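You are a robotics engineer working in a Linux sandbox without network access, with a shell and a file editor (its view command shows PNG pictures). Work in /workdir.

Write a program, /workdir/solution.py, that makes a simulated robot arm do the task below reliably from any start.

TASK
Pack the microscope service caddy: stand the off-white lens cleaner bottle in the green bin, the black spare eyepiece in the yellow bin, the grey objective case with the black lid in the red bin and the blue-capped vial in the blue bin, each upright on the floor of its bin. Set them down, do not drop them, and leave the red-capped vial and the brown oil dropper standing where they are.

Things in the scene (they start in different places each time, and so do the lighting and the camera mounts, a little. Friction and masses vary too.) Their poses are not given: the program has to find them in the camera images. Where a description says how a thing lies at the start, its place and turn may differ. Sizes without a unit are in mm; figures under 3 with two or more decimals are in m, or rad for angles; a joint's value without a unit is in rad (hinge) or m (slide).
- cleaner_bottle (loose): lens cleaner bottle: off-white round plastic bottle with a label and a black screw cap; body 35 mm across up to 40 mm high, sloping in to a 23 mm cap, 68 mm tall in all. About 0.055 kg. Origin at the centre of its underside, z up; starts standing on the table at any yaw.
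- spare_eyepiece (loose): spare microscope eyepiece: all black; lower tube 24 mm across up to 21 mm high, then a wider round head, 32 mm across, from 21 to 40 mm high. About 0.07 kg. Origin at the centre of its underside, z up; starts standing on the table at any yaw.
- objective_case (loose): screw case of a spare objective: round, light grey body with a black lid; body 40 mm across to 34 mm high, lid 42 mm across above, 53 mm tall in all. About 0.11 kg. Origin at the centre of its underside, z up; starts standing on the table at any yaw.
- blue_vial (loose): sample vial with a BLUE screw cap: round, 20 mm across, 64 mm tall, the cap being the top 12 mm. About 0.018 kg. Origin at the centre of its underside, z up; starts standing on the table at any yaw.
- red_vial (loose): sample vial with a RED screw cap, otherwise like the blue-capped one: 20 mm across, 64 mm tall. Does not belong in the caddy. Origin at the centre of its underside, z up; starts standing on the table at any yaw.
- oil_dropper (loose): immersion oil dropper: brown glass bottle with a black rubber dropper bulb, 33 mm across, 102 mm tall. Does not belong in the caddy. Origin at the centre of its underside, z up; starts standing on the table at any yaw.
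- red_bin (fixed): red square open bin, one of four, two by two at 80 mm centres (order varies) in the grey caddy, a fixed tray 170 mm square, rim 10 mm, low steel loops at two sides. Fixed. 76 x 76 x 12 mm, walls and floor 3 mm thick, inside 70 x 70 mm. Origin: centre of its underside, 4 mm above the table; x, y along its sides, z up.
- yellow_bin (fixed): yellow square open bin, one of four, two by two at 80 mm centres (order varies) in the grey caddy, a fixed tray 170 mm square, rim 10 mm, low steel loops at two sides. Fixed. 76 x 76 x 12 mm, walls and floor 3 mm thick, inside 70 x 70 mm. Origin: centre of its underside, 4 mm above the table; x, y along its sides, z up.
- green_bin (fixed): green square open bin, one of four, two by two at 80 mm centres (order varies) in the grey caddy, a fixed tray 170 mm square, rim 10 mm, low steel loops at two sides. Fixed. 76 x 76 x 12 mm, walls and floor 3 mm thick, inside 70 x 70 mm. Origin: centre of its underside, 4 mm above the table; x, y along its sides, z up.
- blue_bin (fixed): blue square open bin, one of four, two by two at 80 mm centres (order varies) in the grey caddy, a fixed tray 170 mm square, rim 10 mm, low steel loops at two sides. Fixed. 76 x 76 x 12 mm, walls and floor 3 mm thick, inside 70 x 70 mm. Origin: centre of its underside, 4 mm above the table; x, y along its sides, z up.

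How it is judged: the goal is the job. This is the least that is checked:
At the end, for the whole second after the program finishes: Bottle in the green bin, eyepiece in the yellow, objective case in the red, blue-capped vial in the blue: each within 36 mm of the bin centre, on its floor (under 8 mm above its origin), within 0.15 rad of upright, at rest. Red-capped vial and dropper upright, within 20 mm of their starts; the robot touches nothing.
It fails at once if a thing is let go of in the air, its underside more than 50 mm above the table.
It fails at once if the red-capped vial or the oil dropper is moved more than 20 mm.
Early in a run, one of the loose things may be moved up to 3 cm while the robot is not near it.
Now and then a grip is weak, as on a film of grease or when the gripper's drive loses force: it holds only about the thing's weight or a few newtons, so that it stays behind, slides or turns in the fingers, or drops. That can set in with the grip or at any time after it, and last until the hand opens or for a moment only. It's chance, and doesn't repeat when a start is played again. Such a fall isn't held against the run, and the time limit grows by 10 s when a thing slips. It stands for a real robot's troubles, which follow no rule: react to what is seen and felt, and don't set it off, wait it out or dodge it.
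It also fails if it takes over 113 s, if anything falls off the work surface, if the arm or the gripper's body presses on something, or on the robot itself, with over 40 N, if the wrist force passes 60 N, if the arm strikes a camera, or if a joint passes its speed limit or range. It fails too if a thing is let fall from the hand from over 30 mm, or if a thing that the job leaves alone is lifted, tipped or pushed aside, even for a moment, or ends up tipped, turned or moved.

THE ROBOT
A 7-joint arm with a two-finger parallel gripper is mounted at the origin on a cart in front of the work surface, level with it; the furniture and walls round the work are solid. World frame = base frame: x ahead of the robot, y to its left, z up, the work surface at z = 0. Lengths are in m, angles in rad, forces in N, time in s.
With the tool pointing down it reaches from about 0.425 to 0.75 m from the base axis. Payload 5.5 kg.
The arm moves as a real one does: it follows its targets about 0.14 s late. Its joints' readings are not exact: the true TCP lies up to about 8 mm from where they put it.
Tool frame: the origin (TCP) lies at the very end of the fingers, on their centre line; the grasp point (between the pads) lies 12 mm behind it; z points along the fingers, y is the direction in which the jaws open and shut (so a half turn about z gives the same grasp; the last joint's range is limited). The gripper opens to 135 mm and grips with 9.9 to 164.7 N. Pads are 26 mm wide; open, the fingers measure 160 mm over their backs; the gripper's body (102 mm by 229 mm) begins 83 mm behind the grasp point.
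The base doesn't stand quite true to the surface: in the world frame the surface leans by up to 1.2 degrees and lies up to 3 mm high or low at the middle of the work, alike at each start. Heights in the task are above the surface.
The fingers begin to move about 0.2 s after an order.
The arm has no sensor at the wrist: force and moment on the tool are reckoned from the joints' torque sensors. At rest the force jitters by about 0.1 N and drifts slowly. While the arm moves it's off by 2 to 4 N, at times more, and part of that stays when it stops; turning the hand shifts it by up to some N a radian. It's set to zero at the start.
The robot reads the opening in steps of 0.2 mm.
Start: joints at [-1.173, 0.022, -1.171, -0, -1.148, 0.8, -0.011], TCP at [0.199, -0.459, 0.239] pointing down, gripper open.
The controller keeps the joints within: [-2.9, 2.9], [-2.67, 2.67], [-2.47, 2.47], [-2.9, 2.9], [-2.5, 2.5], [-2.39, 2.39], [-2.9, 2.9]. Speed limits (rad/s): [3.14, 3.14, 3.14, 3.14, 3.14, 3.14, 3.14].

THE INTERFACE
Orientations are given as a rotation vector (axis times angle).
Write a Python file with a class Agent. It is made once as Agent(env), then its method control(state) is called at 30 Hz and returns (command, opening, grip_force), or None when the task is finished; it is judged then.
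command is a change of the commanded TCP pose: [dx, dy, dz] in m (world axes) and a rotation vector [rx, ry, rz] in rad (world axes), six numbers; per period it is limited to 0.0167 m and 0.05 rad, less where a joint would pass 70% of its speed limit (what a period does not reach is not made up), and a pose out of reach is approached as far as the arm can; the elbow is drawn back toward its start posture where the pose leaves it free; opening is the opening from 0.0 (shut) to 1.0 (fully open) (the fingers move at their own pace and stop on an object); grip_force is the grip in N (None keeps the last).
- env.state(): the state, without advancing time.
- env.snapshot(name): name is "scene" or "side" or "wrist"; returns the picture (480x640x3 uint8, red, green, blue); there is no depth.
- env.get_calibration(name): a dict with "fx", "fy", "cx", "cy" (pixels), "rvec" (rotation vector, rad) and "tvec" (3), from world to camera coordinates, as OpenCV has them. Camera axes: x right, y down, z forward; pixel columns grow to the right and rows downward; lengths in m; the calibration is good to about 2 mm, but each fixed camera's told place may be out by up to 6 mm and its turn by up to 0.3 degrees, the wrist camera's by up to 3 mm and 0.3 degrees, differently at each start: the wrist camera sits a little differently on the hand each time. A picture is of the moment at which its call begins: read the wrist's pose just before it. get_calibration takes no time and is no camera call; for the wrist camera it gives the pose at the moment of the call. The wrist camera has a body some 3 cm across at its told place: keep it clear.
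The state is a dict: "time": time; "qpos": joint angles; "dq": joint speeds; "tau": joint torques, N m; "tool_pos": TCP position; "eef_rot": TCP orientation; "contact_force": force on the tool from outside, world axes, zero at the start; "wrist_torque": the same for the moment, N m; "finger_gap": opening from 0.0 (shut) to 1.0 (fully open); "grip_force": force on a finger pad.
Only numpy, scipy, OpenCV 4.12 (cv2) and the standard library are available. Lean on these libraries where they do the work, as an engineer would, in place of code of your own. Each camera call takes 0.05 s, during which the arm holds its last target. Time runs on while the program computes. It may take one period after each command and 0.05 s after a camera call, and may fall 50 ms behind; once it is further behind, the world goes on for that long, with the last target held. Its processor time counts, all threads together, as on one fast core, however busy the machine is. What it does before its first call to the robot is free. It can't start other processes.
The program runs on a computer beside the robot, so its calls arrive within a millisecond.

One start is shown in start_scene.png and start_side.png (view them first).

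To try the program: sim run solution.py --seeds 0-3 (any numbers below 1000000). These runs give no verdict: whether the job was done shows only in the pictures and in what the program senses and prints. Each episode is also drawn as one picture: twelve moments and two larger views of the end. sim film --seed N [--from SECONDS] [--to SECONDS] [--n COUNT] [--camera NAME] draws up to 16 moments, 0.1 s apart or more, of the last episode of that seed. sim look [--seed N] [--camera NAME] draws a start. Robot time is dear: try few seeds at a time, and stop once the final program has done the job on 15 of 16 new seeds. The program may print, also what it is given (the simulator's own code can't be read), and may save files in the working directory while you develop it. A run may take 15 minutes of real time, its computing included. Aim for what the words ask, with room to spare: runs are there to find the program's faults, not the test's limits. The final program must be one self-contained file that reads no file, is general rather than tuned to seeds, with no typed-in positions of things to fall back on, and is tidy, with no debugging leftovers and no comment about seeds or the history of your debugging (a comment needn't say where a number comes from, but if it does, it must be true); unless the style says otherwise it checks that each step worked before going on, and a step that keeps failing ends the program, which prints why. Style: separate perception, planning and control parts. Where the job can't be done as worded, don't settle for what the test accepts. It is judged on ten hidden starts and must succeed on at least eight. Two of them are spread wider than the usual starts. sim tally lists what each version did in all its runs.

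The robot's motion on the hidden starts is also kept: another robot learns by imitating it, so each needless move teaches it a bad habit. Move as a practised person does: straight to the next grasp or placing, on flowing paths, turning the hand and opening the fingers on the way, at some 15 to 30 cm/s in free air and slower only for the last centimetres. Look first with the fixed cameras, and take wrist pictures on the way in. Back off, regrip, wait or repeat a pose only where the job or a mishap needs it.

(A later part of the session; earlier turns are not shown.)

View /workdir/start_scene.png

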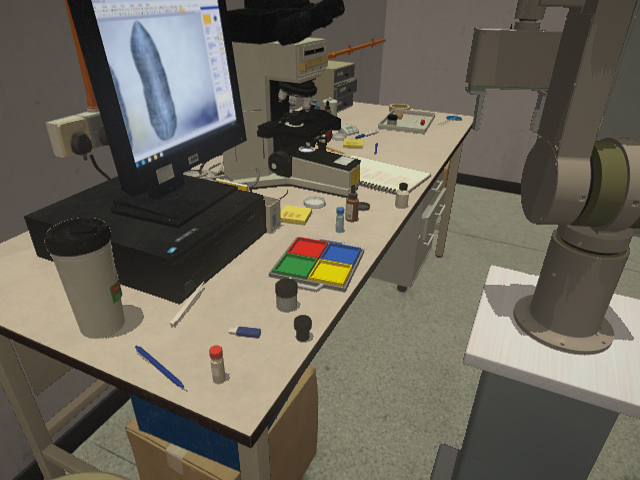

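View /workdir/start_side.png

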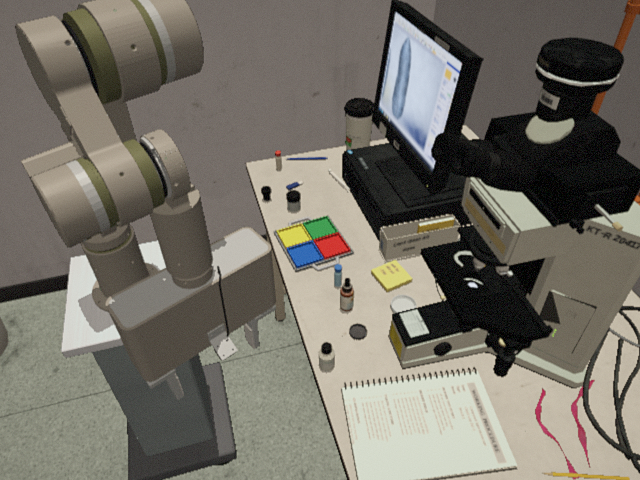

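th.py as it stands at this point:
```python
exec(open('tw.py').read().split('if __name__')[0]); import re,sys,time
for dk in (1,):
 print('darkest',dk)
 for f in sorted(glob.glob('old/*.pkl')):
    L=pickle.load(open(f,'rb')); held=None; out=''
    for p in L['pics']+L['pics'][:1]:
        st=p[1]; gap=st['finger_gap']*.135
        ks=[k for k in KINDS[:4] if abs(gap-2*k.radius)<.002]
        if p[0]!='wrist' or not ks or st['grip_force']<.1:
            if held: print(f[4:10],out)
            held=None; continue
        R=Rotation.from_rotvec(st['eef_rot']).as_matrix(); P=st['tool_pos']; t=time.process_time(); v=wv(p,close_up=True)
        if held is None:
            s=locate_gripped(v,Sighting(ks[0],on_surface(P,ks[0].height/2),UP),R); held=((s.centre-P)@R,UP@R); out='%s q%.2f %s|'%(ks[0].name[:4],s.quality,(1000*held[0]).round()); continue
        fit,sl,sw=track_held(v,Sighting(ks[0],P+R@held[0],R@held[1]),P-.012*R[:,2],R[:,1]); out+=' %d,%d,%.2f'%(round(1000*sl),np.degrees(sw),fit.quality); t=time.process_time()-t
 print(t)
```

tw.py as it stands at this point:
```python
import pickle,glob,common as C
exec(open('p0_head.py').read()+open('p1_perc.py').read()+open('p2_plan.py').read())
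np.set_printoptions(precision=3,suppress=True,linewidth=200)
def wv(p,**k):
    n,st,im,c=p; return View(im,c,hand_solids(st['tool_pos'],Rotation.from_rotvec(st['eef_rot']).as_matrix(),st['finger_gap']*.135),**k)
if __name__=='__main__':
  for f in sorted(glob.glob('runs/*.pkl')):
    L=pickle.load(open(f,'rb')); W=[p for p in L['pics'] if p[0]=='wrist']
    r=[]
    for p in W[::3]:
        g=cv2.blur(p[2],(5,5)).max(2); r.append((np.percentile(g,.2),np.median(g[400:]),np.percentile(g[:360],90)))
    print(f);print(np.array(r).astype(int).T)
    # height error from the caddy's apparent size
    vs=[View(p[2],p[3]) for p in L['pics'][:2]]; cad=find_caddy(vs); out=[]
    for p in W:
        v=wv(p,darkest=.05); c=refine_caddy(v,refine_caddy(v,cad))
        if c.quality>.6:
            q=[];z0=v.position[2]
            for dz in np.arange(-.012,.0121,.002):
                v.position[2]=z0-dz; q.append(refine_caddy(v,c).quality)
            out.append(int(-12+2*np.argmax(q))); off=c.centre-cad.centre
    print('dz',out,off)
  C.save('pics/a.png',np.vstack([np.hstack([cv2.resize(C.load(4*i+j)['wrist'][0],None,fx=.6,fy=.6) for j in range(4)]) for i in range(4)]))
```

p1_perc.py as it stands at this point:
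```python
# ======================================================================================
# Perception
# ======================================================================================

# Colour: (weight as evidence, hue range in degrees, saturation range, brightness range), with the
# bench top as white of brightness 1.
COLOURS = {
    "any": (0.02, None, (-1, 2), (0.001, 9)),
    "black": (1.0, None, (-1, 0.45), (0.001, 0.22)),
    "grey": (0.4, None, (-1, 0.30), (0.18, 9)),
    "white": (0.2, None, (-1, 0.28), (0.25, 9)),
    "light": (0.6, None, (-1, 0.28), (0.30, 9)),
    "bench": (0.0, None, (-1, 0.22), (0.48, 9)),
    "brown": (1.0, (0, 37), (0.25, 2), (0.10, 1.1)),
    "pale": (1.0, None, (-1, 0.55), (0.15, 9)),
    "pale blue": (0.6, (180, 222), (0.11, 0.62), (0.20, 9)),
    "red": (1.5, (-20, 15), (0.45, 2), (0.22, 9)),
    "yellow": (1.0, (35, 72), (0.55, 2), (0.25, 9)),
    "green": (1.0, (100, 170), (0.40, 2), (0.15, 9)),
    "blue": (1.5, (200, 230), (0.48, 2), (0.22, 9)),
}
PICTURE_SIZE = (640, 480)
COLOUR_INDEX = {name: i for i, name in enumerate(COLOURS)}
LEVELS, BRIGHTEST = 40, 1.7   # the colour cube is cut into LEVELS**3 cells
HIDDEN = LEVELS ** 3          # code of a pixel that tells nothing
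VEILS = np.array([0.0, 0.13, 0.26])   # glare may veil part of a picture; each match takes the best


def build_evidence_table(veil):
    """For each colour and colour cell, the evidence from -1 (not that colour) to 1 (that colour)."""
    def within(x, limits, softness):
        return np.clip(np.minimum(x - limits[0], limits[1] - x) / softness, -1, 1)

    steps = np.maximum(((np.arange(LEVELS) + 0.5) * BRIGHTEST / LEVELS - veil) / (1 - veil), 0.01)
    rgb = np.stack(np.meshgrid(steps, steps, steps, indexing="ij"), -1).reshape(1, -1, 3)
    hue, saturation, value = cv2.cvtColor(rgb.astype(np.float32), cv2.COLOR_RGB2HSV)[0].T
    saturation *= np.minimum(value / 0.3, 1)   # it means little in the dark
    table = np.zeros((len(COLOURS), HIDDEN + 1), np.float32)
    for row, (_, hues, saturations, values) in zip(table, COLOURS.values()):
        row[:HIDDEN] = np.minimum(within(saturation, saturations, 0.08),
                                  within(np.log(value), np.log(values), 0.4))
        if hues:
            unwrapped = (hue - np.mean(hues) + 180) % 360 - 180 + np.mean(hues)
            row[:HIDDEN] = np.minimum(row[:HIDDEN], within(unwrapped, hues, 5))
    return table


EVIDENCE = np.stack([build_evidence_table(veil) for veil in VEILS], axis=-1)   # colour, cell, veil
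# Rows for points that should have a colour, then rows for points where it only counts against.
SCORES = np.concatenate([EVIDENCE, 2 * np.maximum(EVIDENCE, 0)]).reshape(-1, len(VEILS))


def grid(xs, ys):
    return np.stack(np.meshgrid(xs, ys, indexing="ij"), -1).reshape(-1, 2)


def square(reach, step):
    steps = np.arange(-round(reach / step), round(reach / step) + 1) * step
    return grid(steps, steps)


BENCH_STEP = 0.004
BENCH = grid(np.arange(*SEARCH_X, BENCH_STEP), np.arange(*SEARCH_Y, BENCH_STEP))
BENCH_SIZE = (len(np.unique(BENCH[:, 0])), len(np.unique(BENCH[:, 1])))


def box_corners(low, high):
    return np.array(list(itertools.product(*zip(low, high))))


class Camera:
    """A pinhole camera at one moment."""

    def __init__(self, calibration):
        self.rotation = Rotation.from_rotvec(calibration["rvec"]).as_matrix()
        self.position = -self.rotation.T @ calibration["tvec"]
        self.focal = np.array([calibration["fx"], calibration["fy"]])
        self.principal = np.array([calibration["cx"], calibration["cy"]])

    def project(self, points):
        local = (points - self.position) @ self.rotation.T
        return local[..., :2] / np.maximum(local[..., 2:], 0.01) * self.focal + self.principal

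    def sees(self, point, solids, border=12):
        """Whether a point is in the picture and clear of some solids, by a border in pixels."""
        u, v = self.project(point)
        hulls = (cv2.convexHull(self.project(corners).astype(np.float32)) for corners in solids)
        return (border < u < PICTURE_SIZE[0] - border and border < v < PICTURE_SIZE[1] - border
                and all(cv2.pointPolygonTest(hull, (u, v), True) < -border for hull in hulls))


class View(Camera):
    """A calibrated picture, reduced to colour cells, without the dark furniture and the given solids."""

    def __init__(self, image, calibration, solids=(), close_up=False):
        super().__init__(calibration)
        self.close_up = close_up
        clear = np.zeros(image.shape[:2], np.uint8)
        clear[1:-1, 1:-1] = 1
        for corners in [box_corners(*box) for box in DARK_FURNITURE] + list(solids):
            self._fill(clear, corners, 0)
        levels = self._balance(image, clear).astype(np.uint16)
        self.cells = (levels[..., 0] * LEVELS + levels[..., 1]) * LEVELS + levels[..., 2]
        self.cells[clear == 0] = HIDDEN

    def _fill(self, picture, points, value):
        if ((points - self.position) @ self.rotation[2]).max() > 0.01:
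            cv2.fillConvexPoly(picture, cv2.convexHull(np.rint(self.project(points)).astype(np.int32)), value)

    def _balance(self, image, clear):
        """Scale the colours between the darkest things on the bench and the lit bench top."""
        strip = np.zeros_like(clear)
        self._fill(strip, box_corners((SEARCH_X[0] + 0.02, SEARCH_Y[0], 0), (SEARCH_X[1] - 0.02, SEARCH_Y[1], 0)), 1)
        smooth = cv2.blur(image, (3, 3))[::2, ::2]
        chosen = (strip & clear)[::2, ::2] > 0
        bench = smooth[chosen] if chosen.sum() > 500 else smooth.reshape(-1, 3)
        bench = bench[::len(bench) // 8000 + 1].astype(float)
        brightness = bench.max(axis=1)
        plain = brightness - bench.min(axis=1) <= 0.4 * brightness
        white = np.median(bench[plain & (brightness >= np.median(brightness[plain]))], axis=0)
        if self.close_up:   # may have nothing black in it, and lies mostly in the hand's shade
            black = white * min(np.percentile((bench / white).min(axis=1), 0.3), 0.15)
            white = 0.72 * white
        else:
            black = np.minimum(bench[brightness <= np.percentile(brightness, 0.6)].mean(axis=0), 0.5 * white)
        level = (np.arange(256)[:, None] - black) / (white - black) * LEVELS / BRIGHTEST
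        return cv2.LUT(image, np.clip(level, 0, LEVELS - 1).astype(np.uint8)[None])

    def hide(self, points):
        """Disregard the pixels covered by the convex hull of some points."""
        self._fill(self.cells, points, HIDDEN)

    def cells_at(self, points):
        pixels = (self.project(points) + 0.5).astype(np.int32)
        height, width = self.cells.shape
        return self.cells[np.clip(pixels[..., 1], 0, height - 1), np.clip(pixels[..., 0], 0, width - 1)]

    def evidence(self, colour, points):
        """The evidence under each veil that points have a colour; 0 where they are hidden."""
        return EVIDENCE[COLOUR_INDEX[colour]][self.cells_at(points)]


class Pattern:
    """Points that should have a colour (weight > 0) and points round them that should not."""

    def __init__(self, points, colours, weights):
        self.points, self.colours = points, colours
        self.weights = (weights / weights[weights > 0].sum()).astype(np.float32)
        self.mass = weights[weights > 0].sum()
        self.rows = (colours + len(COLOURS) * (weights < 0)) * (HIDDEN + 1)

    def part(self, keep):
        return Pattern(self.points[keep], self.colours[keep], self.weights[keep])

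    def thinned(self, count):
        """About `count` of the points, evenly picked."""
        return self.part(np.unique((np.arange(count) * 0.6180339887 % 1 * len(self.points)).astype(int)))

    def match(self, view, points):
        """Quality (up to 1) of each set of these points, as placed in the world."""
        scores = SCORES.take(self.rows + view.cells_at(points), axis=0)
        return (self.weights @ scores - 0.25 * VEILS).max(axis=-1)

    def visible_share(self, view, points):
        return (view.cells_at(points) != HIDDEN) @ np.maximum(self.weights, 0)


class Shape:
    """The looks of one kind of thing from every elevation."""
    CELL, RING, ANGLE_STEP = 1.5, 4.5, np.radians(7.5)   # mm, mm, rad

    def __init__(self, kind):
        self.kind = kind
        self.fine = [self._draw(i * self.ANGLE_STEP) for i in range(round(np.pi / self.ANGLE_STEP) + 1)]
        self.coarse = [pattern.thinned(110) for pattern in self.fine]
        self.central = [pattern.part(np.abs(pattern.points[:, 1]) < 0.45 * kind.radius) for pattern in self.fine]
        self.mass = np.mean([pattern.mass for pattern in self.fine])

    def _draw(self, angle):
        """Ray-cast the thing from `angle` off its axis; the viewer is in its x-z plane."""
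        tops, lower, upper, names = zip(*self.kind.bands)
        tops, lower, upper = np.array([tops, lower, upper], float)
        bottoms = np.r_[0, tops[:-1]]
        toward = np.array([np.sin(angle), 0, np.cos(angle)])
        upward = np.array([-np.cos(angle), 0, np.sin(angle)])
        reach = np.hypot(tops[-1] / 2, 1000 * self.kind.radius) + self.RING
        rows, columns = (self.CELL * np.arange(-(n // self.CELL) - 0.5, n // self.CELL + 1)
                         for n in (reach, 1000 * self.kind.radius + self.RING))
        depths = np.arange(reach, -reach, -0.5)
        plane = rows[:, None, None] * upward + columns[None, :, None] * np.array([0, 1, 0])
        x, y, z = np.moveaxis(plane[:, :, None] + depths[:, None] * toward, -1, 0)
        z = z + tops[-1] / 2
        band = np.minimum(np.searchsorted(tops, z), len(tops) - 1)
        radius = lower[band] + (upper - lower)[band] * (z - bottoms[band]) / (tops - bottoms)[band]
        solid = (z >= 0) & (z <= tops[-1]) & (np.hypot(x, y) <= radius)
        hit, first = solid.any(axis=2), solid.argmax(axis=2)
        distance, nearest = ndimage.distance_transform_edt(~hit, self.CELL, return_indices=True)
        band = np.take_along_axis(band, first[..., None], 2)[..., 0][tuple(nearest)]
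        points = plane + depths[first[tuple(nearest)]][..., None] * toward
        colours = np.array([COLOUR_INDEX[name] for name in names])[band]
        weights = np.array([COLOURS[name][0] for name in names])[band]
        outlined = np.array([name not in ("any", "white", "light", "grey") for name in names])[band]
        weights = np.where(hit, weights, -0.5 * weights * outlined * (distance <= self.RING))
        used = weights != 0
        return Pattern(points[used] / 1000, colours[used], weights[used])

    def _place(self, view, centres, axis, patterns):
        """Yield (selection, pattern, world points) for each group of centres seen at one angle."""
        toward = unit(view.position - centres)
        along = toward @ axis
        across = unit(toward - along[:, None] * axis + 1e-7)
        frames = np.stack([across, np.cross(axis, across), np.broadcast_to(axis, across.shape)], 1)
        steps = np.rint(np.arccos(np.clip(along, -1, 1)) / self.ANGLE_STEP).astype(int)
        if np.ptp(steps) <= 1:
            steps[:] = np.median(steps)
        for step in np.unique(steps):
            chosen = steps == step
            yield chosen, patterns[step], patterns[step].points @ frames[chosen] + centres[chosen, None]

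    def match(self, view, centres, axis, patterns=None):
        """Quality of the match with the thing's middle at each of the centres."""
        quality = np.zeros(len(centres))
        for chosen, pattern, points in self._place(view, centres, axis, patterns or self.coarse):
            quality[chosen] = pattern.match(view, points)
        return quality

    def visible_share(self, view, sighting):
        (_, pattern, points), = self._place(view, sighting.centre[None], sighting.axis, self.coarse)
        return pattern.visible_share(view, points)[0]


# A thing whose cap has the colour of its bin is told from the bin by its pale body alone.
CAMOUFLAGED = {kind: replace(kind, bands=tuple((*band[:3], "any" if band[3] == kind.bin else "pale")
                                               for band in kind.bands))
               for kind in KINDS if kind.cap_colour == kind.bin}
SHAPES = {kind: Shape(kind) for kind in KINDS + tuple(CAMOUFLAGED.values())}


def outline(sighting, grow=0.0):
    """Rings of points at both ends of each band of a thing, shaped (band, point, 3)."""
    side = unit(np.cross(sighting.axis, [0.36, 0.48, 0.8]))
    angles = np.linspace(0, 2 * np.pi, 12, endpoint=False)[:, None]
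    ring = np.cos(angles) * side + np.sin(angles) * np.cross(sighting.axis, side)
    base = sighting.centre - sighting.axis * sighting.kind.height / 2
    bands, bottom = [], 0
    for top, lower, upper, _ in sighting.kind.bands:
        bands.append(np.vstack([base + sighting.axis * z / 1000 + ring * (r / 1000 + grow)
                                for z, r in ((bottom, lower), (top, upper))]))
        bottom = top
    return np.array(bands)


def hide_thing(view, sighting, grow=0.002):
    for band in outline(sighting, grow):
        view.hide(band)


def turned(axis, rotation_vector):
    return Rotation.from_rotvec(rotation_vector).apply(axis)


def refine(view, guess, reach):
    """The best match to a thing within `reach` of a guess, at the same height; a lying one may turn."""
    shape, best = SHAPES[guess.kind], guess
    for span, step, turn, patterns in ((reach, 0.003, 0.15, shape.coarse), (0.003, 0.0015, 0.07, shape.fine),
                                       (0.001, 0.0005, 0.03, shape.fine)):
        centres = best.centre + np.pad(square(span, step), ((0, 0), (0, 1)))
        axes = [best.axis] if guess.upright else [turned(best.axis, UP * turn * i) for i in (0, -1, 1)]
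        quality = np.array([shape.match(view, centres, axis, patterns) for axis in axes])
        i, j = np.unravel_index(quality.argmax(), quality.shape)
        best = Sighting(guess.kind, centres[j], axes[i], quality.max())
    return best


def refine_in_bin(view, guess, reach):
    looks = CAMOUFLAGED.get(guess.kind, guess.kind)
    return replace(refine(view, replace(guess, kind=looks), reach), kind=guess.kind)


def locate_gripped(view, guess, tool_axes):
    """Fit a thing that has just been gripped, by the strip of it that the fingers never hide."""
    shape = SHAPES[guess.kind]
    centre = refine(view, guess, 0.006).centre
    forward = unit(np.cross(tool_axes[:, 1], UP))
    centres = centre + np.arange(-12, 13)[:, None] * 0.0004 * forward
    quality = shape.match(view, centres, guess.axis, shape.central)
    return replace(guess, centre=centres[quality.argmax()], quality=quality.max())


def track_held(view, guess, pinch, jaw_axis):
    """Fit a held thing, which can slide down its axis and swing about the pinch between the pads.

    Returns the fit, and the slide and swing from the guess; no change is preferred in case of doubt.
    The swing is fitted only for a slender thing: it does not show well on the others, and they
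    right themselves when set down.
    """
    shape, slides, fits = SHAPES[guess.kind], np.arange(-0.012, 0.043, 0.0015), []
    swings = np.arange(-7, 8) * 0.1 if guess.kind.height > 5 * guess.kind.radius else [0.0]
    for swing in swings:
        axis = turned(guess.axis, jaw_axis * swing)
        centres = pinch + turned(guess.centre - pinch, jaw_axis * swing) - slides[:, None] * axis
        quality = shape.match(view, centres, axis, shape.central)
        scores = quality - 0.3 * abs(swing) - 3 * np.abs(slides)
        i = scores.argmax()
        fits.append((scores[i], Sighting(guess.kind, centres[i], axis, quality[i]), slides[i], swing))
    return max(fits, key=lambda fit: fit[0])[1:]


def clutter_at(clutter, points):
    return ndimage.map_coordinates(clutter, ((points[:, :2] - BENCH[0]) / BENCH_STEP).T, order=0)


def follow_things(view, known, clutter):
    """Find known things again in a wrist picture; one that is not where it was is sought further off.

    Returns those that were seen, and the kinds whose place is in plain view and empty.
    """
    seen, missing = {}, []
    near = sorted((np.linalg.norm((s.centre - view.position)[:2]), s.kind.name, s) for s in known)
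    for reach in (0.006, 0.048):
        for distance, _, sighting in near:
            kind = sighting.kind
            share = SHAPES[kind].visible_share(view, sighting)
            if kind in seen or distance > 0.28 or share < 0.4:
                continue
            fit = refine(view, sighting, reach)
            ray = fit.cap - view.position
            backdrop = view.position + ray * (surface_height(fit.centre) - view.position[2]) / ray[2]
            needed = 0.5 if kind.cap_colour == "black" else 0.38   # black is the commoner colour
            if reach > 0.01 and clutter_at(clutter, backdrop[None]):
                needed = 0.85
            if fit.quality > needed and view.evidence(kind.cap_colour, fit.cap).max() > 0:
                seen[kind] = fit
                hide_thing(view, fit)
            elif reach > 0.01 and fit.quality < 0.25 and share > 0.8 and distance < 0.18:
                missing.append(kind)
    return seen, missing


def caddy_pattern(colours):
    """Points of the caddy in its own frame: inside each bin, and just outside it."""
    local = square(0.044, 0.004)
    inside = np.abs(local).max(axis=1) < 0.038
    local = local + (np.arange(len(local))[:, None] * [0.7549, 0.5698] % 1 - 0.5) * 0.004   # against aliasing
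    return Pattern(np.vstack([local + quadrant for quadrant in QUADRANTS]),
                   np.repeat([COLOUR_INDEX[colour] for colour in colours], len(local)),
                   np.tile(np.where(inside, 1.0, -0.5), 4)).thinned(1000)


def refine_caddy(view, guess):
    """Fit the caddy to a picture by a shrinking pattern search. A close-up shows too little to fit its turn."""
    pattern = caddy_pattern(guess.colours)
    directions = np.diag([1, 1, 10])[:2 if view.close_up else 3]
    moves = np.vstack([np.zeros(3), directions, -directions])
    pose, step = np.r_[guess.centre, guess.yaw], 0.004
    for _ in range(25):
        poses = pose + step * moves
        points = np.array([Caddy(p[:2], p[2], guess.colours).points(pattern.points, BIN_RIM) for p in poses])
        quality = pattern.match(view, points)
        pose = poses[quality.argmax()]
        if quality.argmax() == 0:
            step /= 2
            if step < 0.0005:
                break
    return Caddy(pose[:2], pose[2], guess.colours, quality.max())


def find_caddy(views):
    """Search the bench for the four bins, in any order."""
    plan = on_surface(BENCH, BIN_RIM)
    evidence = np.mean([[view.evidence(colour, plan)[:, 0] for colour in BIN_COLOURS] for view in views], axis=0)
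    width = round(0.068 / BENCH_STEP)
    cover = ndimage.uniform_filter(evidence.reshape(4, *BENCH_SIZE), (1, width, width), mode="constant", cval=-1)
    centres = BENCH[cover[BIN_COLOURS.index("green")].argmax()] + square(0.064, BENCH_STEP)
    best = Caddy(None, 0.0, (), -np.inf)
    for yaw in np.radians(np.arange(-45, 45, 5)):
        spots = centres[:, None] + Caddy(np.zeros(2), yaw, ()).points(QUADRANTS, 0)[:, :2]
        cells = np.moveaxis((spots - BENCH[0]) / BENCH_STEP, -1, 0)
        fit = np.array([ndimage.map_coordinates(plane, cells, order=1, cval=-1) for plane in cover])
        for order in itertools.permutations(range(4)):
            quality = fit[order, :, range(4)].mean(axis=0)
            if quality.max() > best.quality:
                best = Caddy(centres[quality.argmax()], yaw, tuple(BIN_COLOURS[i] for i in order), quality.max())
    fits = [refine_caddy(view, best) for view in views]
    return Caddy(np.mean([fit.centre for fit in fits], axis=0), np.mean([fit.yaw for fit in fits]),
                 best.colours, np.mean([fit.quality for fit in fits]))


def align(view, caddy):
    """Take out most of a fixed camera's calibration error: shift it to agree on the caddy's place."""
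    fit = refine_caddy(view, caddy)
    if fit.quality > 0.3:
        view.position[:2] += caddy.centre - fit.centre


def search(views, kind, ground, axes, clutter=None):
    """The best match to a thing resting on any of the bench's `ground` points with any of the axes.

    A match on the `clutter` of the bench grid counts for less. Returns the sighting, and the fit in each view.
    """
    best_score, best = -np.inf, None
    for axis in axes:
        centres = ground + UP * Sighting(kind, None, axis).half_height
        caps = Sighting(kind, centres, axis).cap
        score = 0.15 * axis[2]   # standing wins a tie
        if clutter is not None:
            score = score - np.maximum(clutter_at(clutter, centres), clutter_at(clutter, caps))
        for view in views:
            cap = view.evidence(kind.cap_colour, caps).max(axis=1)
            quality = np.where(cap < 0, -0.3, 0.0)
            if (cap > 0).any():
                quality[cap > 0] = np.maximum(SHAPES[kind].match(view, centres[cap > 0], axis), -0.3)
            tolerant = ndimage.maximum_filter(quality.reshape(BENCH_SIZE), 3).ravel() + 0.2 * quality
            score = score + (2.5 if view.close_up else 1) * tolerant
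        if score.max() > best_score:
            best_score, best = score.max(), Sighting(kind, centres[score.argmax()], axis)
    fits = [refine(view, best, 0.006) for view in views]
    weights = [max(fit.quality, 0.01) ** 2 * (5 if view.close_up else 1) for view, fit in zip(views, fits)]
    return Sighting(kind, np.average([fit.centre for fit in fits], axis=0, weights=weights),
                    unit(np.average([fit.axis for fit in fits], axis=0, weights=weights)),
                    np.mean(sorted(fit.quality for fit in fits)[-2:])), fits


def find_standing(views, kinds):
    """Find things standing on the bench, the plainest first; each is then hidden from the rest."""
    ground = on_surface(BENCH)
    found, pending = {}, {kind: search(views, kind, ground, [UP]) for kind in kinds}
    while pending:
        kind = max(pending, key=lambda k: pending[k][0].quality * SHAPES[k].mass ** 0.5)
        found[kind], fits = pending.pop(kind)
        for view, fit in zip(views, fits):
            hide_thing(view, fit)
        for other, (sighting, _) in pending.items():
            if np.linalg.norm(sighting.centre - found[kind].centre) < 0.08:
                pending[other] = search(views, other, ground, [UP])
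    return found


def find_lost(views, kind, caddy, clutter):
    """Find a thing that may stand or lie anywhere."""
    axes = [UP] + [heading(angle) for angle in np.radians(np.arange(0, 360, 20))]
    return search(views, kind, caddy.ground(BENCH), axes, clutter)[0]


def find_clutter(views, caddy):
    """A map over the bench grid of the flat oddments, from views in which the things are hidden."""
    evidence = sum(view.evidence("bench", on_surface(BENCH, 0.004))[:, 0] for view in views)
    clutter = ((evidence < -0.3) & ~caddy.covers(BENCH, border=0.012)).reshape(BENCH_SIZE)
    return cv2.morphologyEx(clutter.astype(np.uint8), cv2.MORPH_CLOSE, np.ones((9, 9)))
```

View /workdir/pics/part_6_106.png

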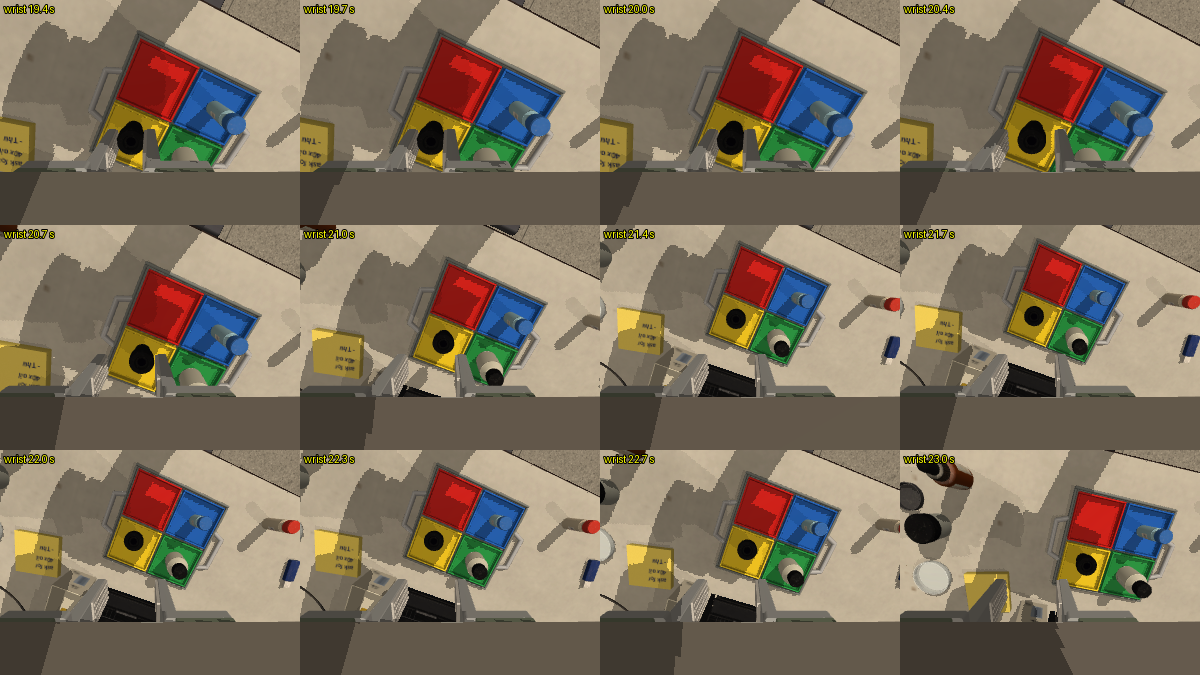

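```bash
cd /workdir && sim run dev.py --seeds 106 | tee out.txt; cat runs/$(grep -oP 'log \K\w+' out.txt).txt | cut -c1-200 | tail -45; cat show.py
```

```text
seed 106: ran (27.58 s, 0.93 s of it while the program computed)
  peaks (forces smoothed over 0.04 s; joint_speed as a share of its limit): {'wrist_N': 21.05, 'joint_speed': 0.25}
  printed:
     15.95 s  spare eyepiece: it has slipped in the fingers
     18.25 s  spare eyepiece: not where it was let go of
     26.23 s  all four things stand in their bins
    log 66843a
seed 106 drawn, picture: /workdir/pics/film_79_106.png
1 run
 13.04 caddy [0.    0.002] 0.59 0.72
 13.32 seen {'red vi': (([0.4519, 0.1982]), (0.89)), 'cleane': (([0.5767, 0.0695]), (0.82))} MISSING ['spare eyepiece']
 13.32 caddy [0.001 0.002] 0.43 0.68
 14.34 grip gap 0.0294 f 14.0 [ 0.0003 -0.0001  0.0012]
 14.34 held [-0.0143 -0.0044  0.0052] [-0.  0. -1.] 0.13
 14.34 route [ 0.561 -0.01   0.04   0.409  0.     0.029] top 0.115 len 0.346 lack 0.0000
 14.80 hold -0.0045 0.00 q0.22/0.13
 14.80 seen {} 
 15.18 hold -0.0060 0.00 q0.30/0.13
 15.18 seen {} 
 15.18 caddy [0.0005 0.004 ] 0.17 0.63
 15.57 hold -0.0030 0.00 q0.11/0.13
 15.57 seen {'cleane': (([0.5772, 0.0695]), (0.77)), 'red vi': (([0.4524, 0.1992]), (0.85))} 
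 15.57 caddy [ 0.0005 -0.001 ] 0.77 0.63
 15.95 hold 0.0060 0.00 q0.40/0.13
 15.95 REPORT spare eyepiece: it has slipped in the fingers
 16.00 hold -0.0000 0.00 q0.35/0.40
 16.00 route [ 0.561 -0.01   0.046  0.365  0.     0.029] top 0.104 len 0.070 lack 0.0000
 17.75 touch 0.0018 cmd -0.0013 [-2.2  0.4 14.7]
 18.25 released spare eyepiece 0.2 [-0.0115 -0.0015  0.    ]
 18.25 REPORT spare eyepiece: not where it was let go of
 18.25 route [0.6   0.008 0.14  0.365 0.    0.054] top 0.140 len 0.117 lack 0.0000
 19.83 found [ 0.56   -0.0123  0.0311] [0. 0. 1.] 0.85
 19.83 grasp room 0.009
 19.83 route [ 0.556 -0.262  0.027 -0.159  0.     0.066] top 0.140 len 0.346 lack 0.0008
 20.90 seen {'oil dr': (([ 0.475 , -0.2277]), (0.71)), 'cleane': (([0.5787, 0.069 ]), (0.75)), 'object': (([ 0.5561, -0.2623]), (0.78))} 
 20.90 caddy [ 0.001 -0.002] 0.75 0.72
 21.18 seen {'oil dr': (([ 0.475 , -0.2277]), (0.69)), 'spare ': (([ 0.56  , -0.0118]), (0.88)), 'cleane': (([0.5782, 0.0695]), (0.84))} MISSING ['objective case']
 21.18 caddy [ 0.001 -0.003] 0.7 0.73
 21.47 seen {'oil dr': (([ 0.4755, -0.2277]), (0.61)), 'spare ': (([ 0.5595, -0.0118]), (0.89))} MISSING ['objective case']
 22.48 grip gap 0.0418 f 14.0 [0.0006 0.0004 0.0007]
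 22.48 held [-0.0001 -0.0014 -0.0038] [-0.  0. -1.] 0.82
 22.48 route [ 0.497 -0.009  0.038 -0.159  0.     0.042] top 0.055 len 0.290 lack 0.0000
 22.97 hold 0.0030 0.00 q0.81/0.82
 22.97 seen {'oil dr': (([ 0.4755, -0.2267]), (0.58))} 
 23.35 hold -0.0000 0.00 q0.67/0.82
 23.35 seen {'oil dr': (([ 0.476 , -0.2277]), (0.57)), 'spare ': (([ 0.5595, -0.0128]), (0.61))} 
 23.73 hold 0.0030 0.00 q0.91/0.82
 23.73 seen {'spare ': (([ 0.56  , -0.0123]), (0.75))} 
 23.73 caddy [-0.0015 -0.001 ] 0.5 0.72
 24.98 touch 0.0039 cmd -0.0001 [ 0.1  1.2 10.7]
 25.98 released objective case 0.6 [-0.001   0.0005  0.    ]
 26.23 seen {'object': (([ 0.4968, -0.0115]), (0.56)), 'spare ': (([ 0.5605, -0.0138]), (0.86)), 'red vi': (([0.4539, 0.1987]), (0.63))} 
 26.23 caddy [-0.001   0.0005] 0.46 0.66
 26.23 REPORT all four things stand in their bins
import sys; from common import *
L=pickle.load(open(f'runs/{sys.argv[1]}.pkl','rb')); t0,t1=float(sys.argv[2]),float(sys.argv[3]); stp=int(sys.argv[4]) if len(sys.argv)>4 else 1
P=[p for p in L['pics'] if t0<=p[1]['time']<=t1][::stp][:20]; ims=[]
for n,st,im,c in P:
    im=cv2.resize(im[:400],None,fx=.7,fy=.7); cv2.putText(im,'%.2f'%st['time'],(5,20),0,.6,(255,255,0),2); ims.append(im)
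while len(ims)%4: ims.append(0*ims[0])
save('pics/a.png',np.vstack([np.hstack(ims[i:i+4]) for i in range(0,len(ims),4)]))
```

```bash
cd /workdir && cat runs/66843a.txt | cut -c1-260 | head -42; python3 show.py 66843a 11.5 18.5
```

View /workdir/pics/a.png

```text
  0.05 survey [0.531 0.027] -0.01 {'object': (([ 0.546, -0.237]), (0.84)), 'spare ': (([0.608, 0.234]), (0.72)), 'cleane': (([ 0.45 , -0.374]), (0.74)), 'blue v': (([0.553, 0.364]), (0.66)), 'oil dr': (([ 0.473, -0.228]), (0.67)), 'red vi': (([0.45, 0.19]), (0
  0.05 grasp room 0.0112
  0.05 route [ 0.45  -0.374  0.026 -1.162  0.     0.059] top 0.238 len 0.365 lack 0.0000
  0.86 seen {'cleane': (([ 0.4512, -0.3772]), (0.76))} 
  1.14 seen {'oil dr': (([ 0.475 , -0.2287]), (0.7))} 
  1.62 seen {'oil dr': (([ 0.476 , -0.2272]), (0.67)), 'object': (([ 0.5496, -0.2383]), (0.86))} 
  2.58 grip gap 0.0341 f 14.0 [ 0.0005 -0.0002  0.0008]
  2.58 held [ 0.0011 -0.0013 -0.0132] [-0.  0. -1.] 0.87
  2.58 route [ 0.573  0.067  0.035 -0.638  0.     0.034] top 0.151 len 0.573 lack 0.0000
  3.04 hold 0.0015 0.00 q0.90/0.87
  3.04 seen {'object': (([ 0.5501, -0.2368]), (0.65))} 
  3.42 hold -0.0000 0.00 q0.89/0.87
  3.42 seen {'object': (([ 0.5496, -0.2368]), (0.88))} 
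  3.81 hold 0.0015 0.00 q0.93/0.87
  3.81 seen {'oil dr': (([ 0.476 , -0.2272]), (0.58)), 'object': (([ 0.5556, -0.2618]), (0.85))} 
  4.19 hold 0.0015 0.00 q0.92/0.87
  4.19 seen {} 
  4.19 caddy [ 0.006  -0.0025] 0.18 0.15
  4.54 hold 0.0015 0.00 q0.94/0.87
  4.54 seen {} MISSING ['oil dropper']
  4.54 caddy [0.002 0.002] 0.59 0.17
  4.92 hold 0.0015 0.00 q0.93/0.87
  4.92 seen {'oil dr': (([ 0.474 , -0.2282]), (0.68))} 
  4.92 caddy [0.    0.002] 0.93 0.58
  5.31 hold 0.0015 0.00 q0.90/0.87
  5.31 seen {'spare ': (([0.614 , 0.2395]), (0.78))} 
  5.31 caddy [-0.0005  0.002 ] 0.86 0.86
  6.19 touch 0.0084 cmd 0.0052 [ 1.5 -2.9 10. ]
  6.49 grasp room 0.0152
  6.49 route [ 0.559  0.366  0.028 -0.464  0.     0.044] top 0.092 len 0.395 lack 0.0000
  6.96 released cleaner bottle 0.55 [-0.0005  0.0005  0.    ]
  7.44 seen {'red vi': (([0.4519, 0.1987]), (0.86)), 'spare ': (([0.6145, 0.24  ]), (0.91)), 'blue v': (([0.5604, 0.372 ]), (0.78))} 
  7.44 caddy [0.    0.004] 0.57 0.86
  7.76 seen {'blue v': (([0.5594, 0.3725]), (0.81)), 'red vi': (([0.4509, 0.1977]), (0.85))} 
  8.04 seen {'blue v': (([0.5594, 0.372 ]), (0.84)), 'red vi': (([0.4499, 0.1967]), (0.84)), 'spare ': (([0.6135, 0.2395]), (0.62))} 
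  9.16 grip gap 0.0193 f 14.0 [ 0.0004 -0.0005  0.0009]
  9.16 held [ 0.0005 -0.0009 -0.0051] [-0. -0. -1.] 0.96
  9.16 route [ 0.498  0.072  0.041 -0.464  0.     0.019] top 0.057 len 0.337 lack 0.0000
  9.64 hold -0.0000 0.00 q0.96/0.96
  9.64 seen {} 
 10.03 hold -0.0000 0.00 q0.95/0.96
 10.03 seen {}
```

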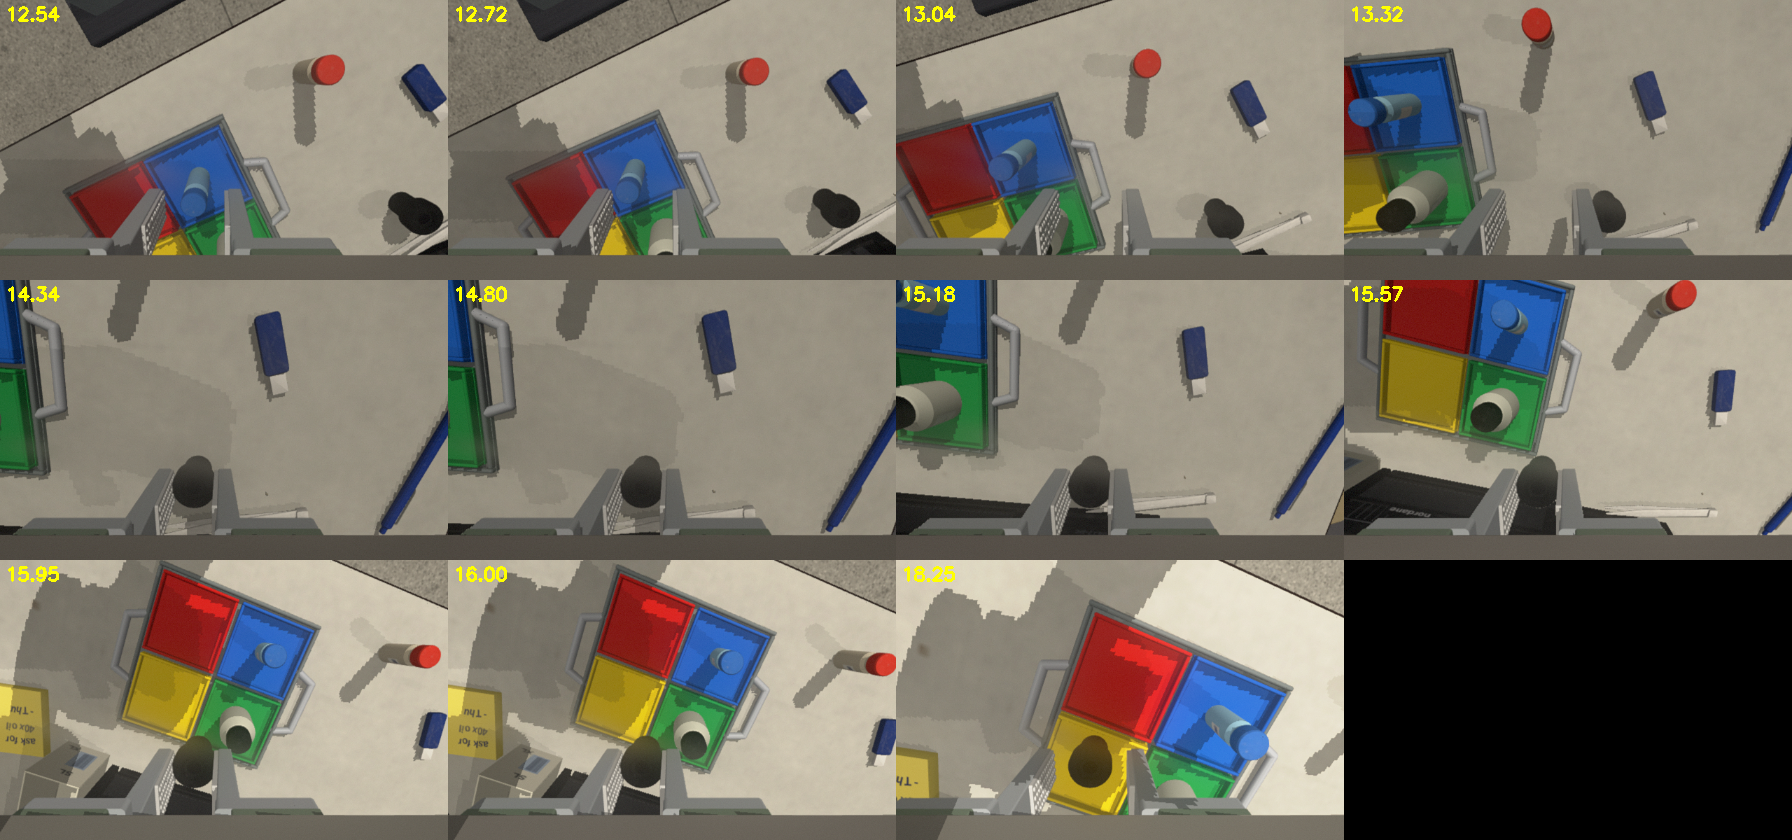

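```bash
cd /workdir && cat tf.py th.py; ls runs/*.pkl | wc -l; cat > tg.py <<'E'
exec(open('tw.py').read().split('if __name__')[0])
L=pickle.load(open('runs/66843a.pkl','rb'))
for p in L['pics']:
    t=p[1]['time']
    if 13<t<23:
        v=wv(p,close_up=True); c=v.cells[250:315:10,275].astype(int); print('%.2f'%t,p[0],((c//1600+.5)*1.7/40).round(2),p[2][250:315:10,275,0])
E
python3 tg.py
```

```text
exec(open('tw.py').read().split('if __name__')[0]); import time,sys
rng=np.random.default_rng(0); KN={k.name:k for k in KINDS}
for f in sorted(glob.glob('runs/*.pkl')):
    L=pickle.load(open(f,'rb')); P=L['pics']
    vs=[View(p[2],p[3]) for p in P[:2]]; cad=find_caddy(vs); [align(v,cad) for v in vs]; th=find_standing(vs,KINDS); cl=find_clutter(vs,cad)
    n=0;miss=[];wrong=[];Q=[];T=[];n2=0
    for p,kn in zip(P,L['known']):
        if p[0]!='wrist' or len(kn)<6 or 'aud' not in L: continue
        known=[Sighting(KN[k],*v) for k,v in kn.items() if not (k=='blue vial' and cad.covers(v[0]))]; t=time.process_time()
        seen,m=follow_things(wv(p,close_up=True),known,cl); T.append(time.process_time()-t); n+=len(seen); miss+=[(round(p[1]['time'],2),k.name) for k in m]; Q+=[s.quality for s in seen.values()]
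        for k in seen:
            mv=[replace(s,centre=s.centre+.035*heading(rng.uniform(0,7))) if s.kind is k else s for s in known]
            s2,_=follow_things(wv(p,close_up=True),mv,cl)
            if k in s2:
                n2+=1
                if np.linalg.norm(s2[k].centre-seen[k].centre)>.006: wrong.append((round(p[1]['time'],2),k.name,round(np.linalg.norm(s2[k].centre-seen[k].centre),3),round(s2[k].quality,2)))
    Q and print(f,n,n2,np.percentile(Q,[5,50]),'t %.3f'%max(T),'miss',miss,'wrong',wrong)
exec(open('tw.py').read().split('if __name__')[0]); import re,sys,time
for dk in (1,):
 print('darkest',dk)
 for f in sorted(glob.glob('old/*.pkl')):
    L=pickle.load(open(f,'rb')); held=None; out=''
    for p in L['pics']+L['pics'][:1]:
        st=p[1]; gap=st['finger_gap']*.135
        ks=[k for k in KINDS[:4] if abs(gap-2*k.radius)<.002]
        if p[0]!='wrist' or not ks or st['grip_force']<.1:
            if held: print(f[4:10],out)
            held=None; continue
        R=Rotation.from_rotvec(st['eef_rot']).as_matrix(); P=st['tool_pos']; t=time.process_time(); v=wv(p,close_up=True)
        if held is None:
            s=locate_gripped(v,Sighting(ks[0],on_surface(P,ks[0].height/2),UP),R); held=((s.centre-P)@R,UP@R); out='%s q%.2f %s|'%(ks[0].name[:4],s.quality,(1000*held[0]).round()); continue
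        fit,sl,sw=track_held(v,Sighting(ks[0],P+R@held[0],R@held[1]),P-.012*R[:,2],R[:,1]); out+=' %d,%d,%.2f'%(round(1000*sl),np.degrees(sw),fit.quality); t=time.process_time()-t
 print(t)
9
13.04 wrist [1.38 1.3  1.   0.66 0.79 0.79 0.23] [165 157 123  86 103 100  42]
13.32 wrist [1.42 1.38 1.42 1.38 1.38 1.38 1.38] [159 158 159 155 156 156 158]
14.34 wrist [1.25 0.66 0.53 0.45 0.28 0.23 0.28] [136  74  63  54  38  33  36]
14.80 wrist [1.25 0.62 0.53 0.4  0.32 0.23 0.28] [133  70  62  51  42  34  37]
15.18 wrist [1.34 0.66 0.57 0.49 0.32 0.28 0.23] [152  82  71  62  44  41  38]
15.57 wrist [1.17 0.57 0.49 0.45 0.28 1.72 1.72] [155  80  72  63  45  39  36]
15.95 wrist [0.62 0.53 0.45 0.36 0.23 0.19 1.72] [100  86  77  64  50  44  42]
16.00 wrist [1.   0.49 0.45 0.4  0.28 0.19 0.19] [147  83  77  70  54  42  43]
18.25 wrist [1.   0.49 0.4  0.36 0.28 0.23 0.23] [165  90  82  73  62  55  56]
19.73 wrist [0.96 1.38 1.38 1.42 1.72 1.72 1.72] [141 196 194 200 202 200  62]
19.78 scene [1.51 1.13 0.36 0.62 1.42 1.42 1.42] [202 154  56  87 189 189 190]
19.83 side [1.47 0.96 1.51 1.51 0.87 1.04 0.96] [190 134 194 194 123 143 133]
20.90 wrist [0.87 0.91 0.87 0.91 0.91 1.38 1.25] [134 136 133 135 135 206 189]
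21.18 wrist [0.96 1.3  0.96 0.87 1.08 1.21 1.68] [144 192 145 131 164 177 240]
21.47 wrist [1.38 1.34 1.34 1.38 1.38 1.34 1.38] [188 184 186 187 192 185 190]
22.48 wrist [0.83 0.83 0.36 0.23 0.15 0.06 0.11] [122 122  68  53  44  36  39]
22.97 wrist [0.83 0.74 0.36 0.28 0.19 0.11 0.06] [122 111  69  58  49  41  36]
```

```bash
cd /workdir && export OMP_NUM_THREADS=1 && cat > th2.py <<'E'
exec(open('tw.py').read().split('if __name__')[0]); KN={k.name:k for k in KINDS}
for f in sorted(glob.glob('runs/*.pkl')):
    L=pickle.load(open(f,'rb')); held=None; out=''; last=None
    if 'aud' not in L: continue
    for p,kn in zip(L['pics'],L['known']):
        st=p[1]; gap=st['finger_gap']*.135
        if p[0]!='wrist': continue
        R=Rotation.from_rotvec(st['eef_rot']).as_matrix(); P=np.array(st['tool_pos']); v=wv(p,close_up=True)
        ks=[k for k in KINDS[:4] if k.name not in kn]
        if not ks:
            if held:
                g=Sighting(K,*kn[K.name]); r=refine_in_bin(v,g,.009); print(f[5:11],out,'rel %.2f'%r.quality,(1000*(r.centre-g.centre)[:2]).round())
            held=None; last=kn; continue
        K=ks[0]
        if held is None:
            if last is None: continue
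            g=Sighting(K,*last[K.name]); s=locate_gripped(v,g,R); held=((s.centre-P)@R,UP@R); out='%s q%.2f %s|'%(K.name[:4],s.quality,(1000*held[0]).round()); continue
        fit,sl,sw=track_held(v,Sighting(K,P+R@held[0],R@held[1]),P-.012*R[:,2],R[:,1]); out+=' %d,%d,%.2f'%(round(1000*sl),np.degrees(sw),fit.quality)
E
python3 th2.py > a.txt; python3 tf.py >> a.txt
python3 - <<'E'
def sub(f,a,b):
    s=open(f).read(); assert s.count(a)==1,(f,a,s.count(a)); open(f,'w').write(s.replace(a,b))
sub('p1_perc.py',"VEILS = np.array([0.0, 0.13, 0.26])   # glare may veil part of a picture; each match takes the best","""# Glare may veil part of a picture, and each match takes the veil that suits it best. The thickest is
# allowed for only in close-ups: from afar it would make a shadow pass for a black thing.
VEILS = np.array([0.0, 0.13, 0.26, 0.42])""")
sub('p1_perc.py',"""        self.close_up = close_up
""","""        self.close_up = close_up
        self.veils = slice(None if close_up else -1)
""")
sub('p1_perc.py',"[self.cells_at(points)]\n","[self.cells_at(points), self.veils]\n")
sub('p1_perc.py',"(self.weights @ scores - 0.25 * VEILS).max(axis=-1)","(self.weights @ scores - 0.25 * VEILS)[..., view.veils].max(axis=-1)")
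E
python3 th2.py > b.txt; python3 tf.py >> b.txt; diff a.txt b.txt | cut -c1-330; wc -l a.txt; tail -9 b.txt | cut -c1-300
```

```text
5c5
< 66843a clea q0.87 [  1.  -1. -13.]| 1,0,0.90 0,0,0.89 1,0,0.93 1,0,0.92 1,0,0.94 1,0,0.93 1,0,0.90 rel 0.55 [-0.  1.]
---
> 66843a clea q0.87 [  1.  -1. -13.]| 1,0,0.90 0,0,0.89 1,0,0.93 1,0,0.92 1,0,0.94 1,0,0.93 1,0,0.90 rel 0.73 [-0.  1.]
7,8c7,8
< 66843a spar q0.13 [-14.  -4.   5.]| -5,0,0.22 -6,0,0.30 -3,0,0.11 6,0,0.40 1,0,0.43 rel 0.20 [-11.  -1.]
< 66843a obje q0.82 [-0. -1. -4.]| 3,0,0.81 0,0,0.67 3,0,0.91 rel 0.60 [-1.  1.]
---
> 66843a spar q0.36 [-1. -3.  5.]| 3,0,0.38 -10,0,0.23 -10,0,0.15 10,0,0.70 9,0,0.73 rel 0.60 [-13.  -2.]
> 66843a obje q0.83 [ 0. -1. -4.]| 0,0,0.82 3,0,0.83 1,0,0.89 rel 0.67 [-2.  0.]
27c27
< d8737f clea q0.81 [  1.  -4. -13.]| 0,0,0.81 0,0,0.84 0,0,0.85 0,0,0.87 0,0,0.86 0,0,0.85 0,0,0.85 rel 0.85 [-2.  1.]
---
> d8737f clea q0.81 [  1.  -4. -13.]| 0,0,0.82 0,0,0.84 0,0,0.85 0,0,0.87 0,0,0.86 0,0,0.85 0,0,0.85 rel 0.85 [-2.  1.]
37,45c37,45
< runs/61526c.pkl 30 28 [0.651 0.788] t 0.027 miss [] wrong []
< runs/66843a.pkl 38 33 [0.595 0.815] t 0.035 miss [(13.32, 'spare eyepiece'), (21.18, 'objective case'), (21.47, 'objective case')] wrong []
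< runs/749de3.pkl 25 24 [0.657 0.862] t 0.026 miss [] wrong []
< runs/8f7fae.pkl 30 28 [0.58 0.72] t 0.022 miss [] wrong []
< runs/9ff9ef.pkl 27 24 [0.537 0.727] t 0.032 miss [] wrong []
< runs/ca2e6c.pkl 25 23 [0.66  0.859] t 0.029 miss [] wrong []
< runs/d8737f.pkl 34 31 [0.619 0.812] t 0.022 miss [] wrong []
< runs/f02081.pkl 29 29 [0.658 0.821] t 0.040 miss [] wrong [(1.18, 'cleaner bottle', np.float64(0.011), np.float64(0.52))]
< runs/f3a0bd.pkl 32 30 [0.594 0.713] t 0.049 miss [] wrong []
---
> runs/61526c.pkl 30 28 [0.651 0.811] t 0.025 miss [] wrong []
> runs/66843a.pkl 41 34 [0.635 0.816] t 0.030 miss [(21.47, 'objective case')] wrong []
> runs/749de3.pkl 25 22 [0.657 0.862] t 0.028 miss [] wrong []
> runs/8f7fae.pkl 30 29 [0.58  0.728] t 0.025 miss [] wrong []
> runs/9ff9ef.pkl 27 21 [0.537 0.74 ] t 0.034 miss [] wrong []
> runs/ca2e6c.pkl 26 22 [0.646 0.853] t 0.028 miss [] wrong []
> runs/d8737f.pkl 34 33 [0.619 0.812] t 0.022 miss [] wrong []
> runs/f02081.pkl 29 27 [0.658 0.821] t 0.036 miss [] wrong []
> runs/f3a0bd.pkl 32 28 [0.603 0.74 ] t 0.051 miss [] wrong []
45 a.txt
runs/61526c.pkl 30 28 [0.651 0.811] t 0.025 miss [] wrong []
runs/66843a.pkl 41 34 [0.635 0.816] t 0.030 miss [(21.47, 'objective case')] wrong []
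runs/749de3.pkl 25 22 [0.657 0.862] t 0.028 miss [] wrong []
runs/8f7fae.pkl 30 29 [0.58  0.728] t 0.025 miss [] wrong []
runs/9ff9ef.pkl 27 21 [0.537 0.74 ] t 0.034 miss [] wrong []
runs/ca2e6c.pkl 26 22 [0.646 0.853] t 0.028 miss [] wrong []
runs/d8737f.pkl 34 33 [0.619 0.812] t 0.022 miss [] wrong []
runs/f02081.pkl 29 27 [0.658 0.821] t 0.036 miss [] wrong []
runs/f3a0bd.pkl 32 28 [0.603 0.74 ] t 0.051 miss [] wrong []
```

```bash
cd /workdir && export OMP_NUM_THREADS=1 && cat > tg.py <<'E'
exec(open('tw.py').read().split('if __name__')[0]); KN={k.name:k for k in KINDS}
L=pickle.load(open('runs/66843a.pkl','rb')); K=KINDS[1]; ims=[]; h=np.array([-.001,-.003,.0052])
for p in L['pics']:
    st=p[1]; t=st['time']
    if 14<t<16.1:
        R=Rotation.from_rotvec(st['eef_rot']).as_matrix(); P=np.array(st['tool_pos']); v=wv(p,close_up=True); c=P+R@h
        sl=np.arange(-12,16,3)/1000; print('%.2f'%t,SHAPES[K].match(v,c-sl[:,None]*UP,UP,SHAPES[K].central).round(2))
        f=4;o=np.array([225,225]); im=cv2.resize(p[2][225:345,225:335],None,fx=f,fy=f,interpolation=0)
        hid=cv2.resize((v.cells[225:345,225:335]==HIDDEN).astype('u1'),None,fx=f,fy=f,interpolation=0)>0; im[hid,0]=200
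        (_,pat,pts),=SHAPES[K]._place(v,c[None],UP,SHAPES[K].central)
        for q,w in zip(v.project(pts[0]),pat.weights): cv2.circle(im,tuple(np.rint((q+.5-o)*f).astype(int)),1,(0,255,0) if w>0 else (0,0,255),-1)
        ims.append(im)
C.save('pics/a.png',np.vstack([np.hstack(ims[:3]),np.hstack(ims[3:6])]))
E
python3 tg.py
```

View /workdir/pics/a.png

```text
14.34 [0.2  0.24 0.28 0.32 0.34 0.38 0.31 0.23 0.13 0.05]
14.80 [0.21 0.23 0.28 0.32 0.33 0.36 0.3  0.22 0.1  0.04]
15.18 [0.24 0.24 0.21 0.17 0.16 0.15 0.13 0.11 0.08 0.05]
15.57 [0.14 0.14 0.13 0.11 0.09 0.08 0.09 0.07 0.05 0.01]
15.95 [0.38 0.38 0.41 0.44 0.48 0.56 0.61 0.66 0.68 0.68]
16.00 [0.41 0.44 0.43 0.49 0.53 0.6  0.65 0.72 0.73 0.69]
```

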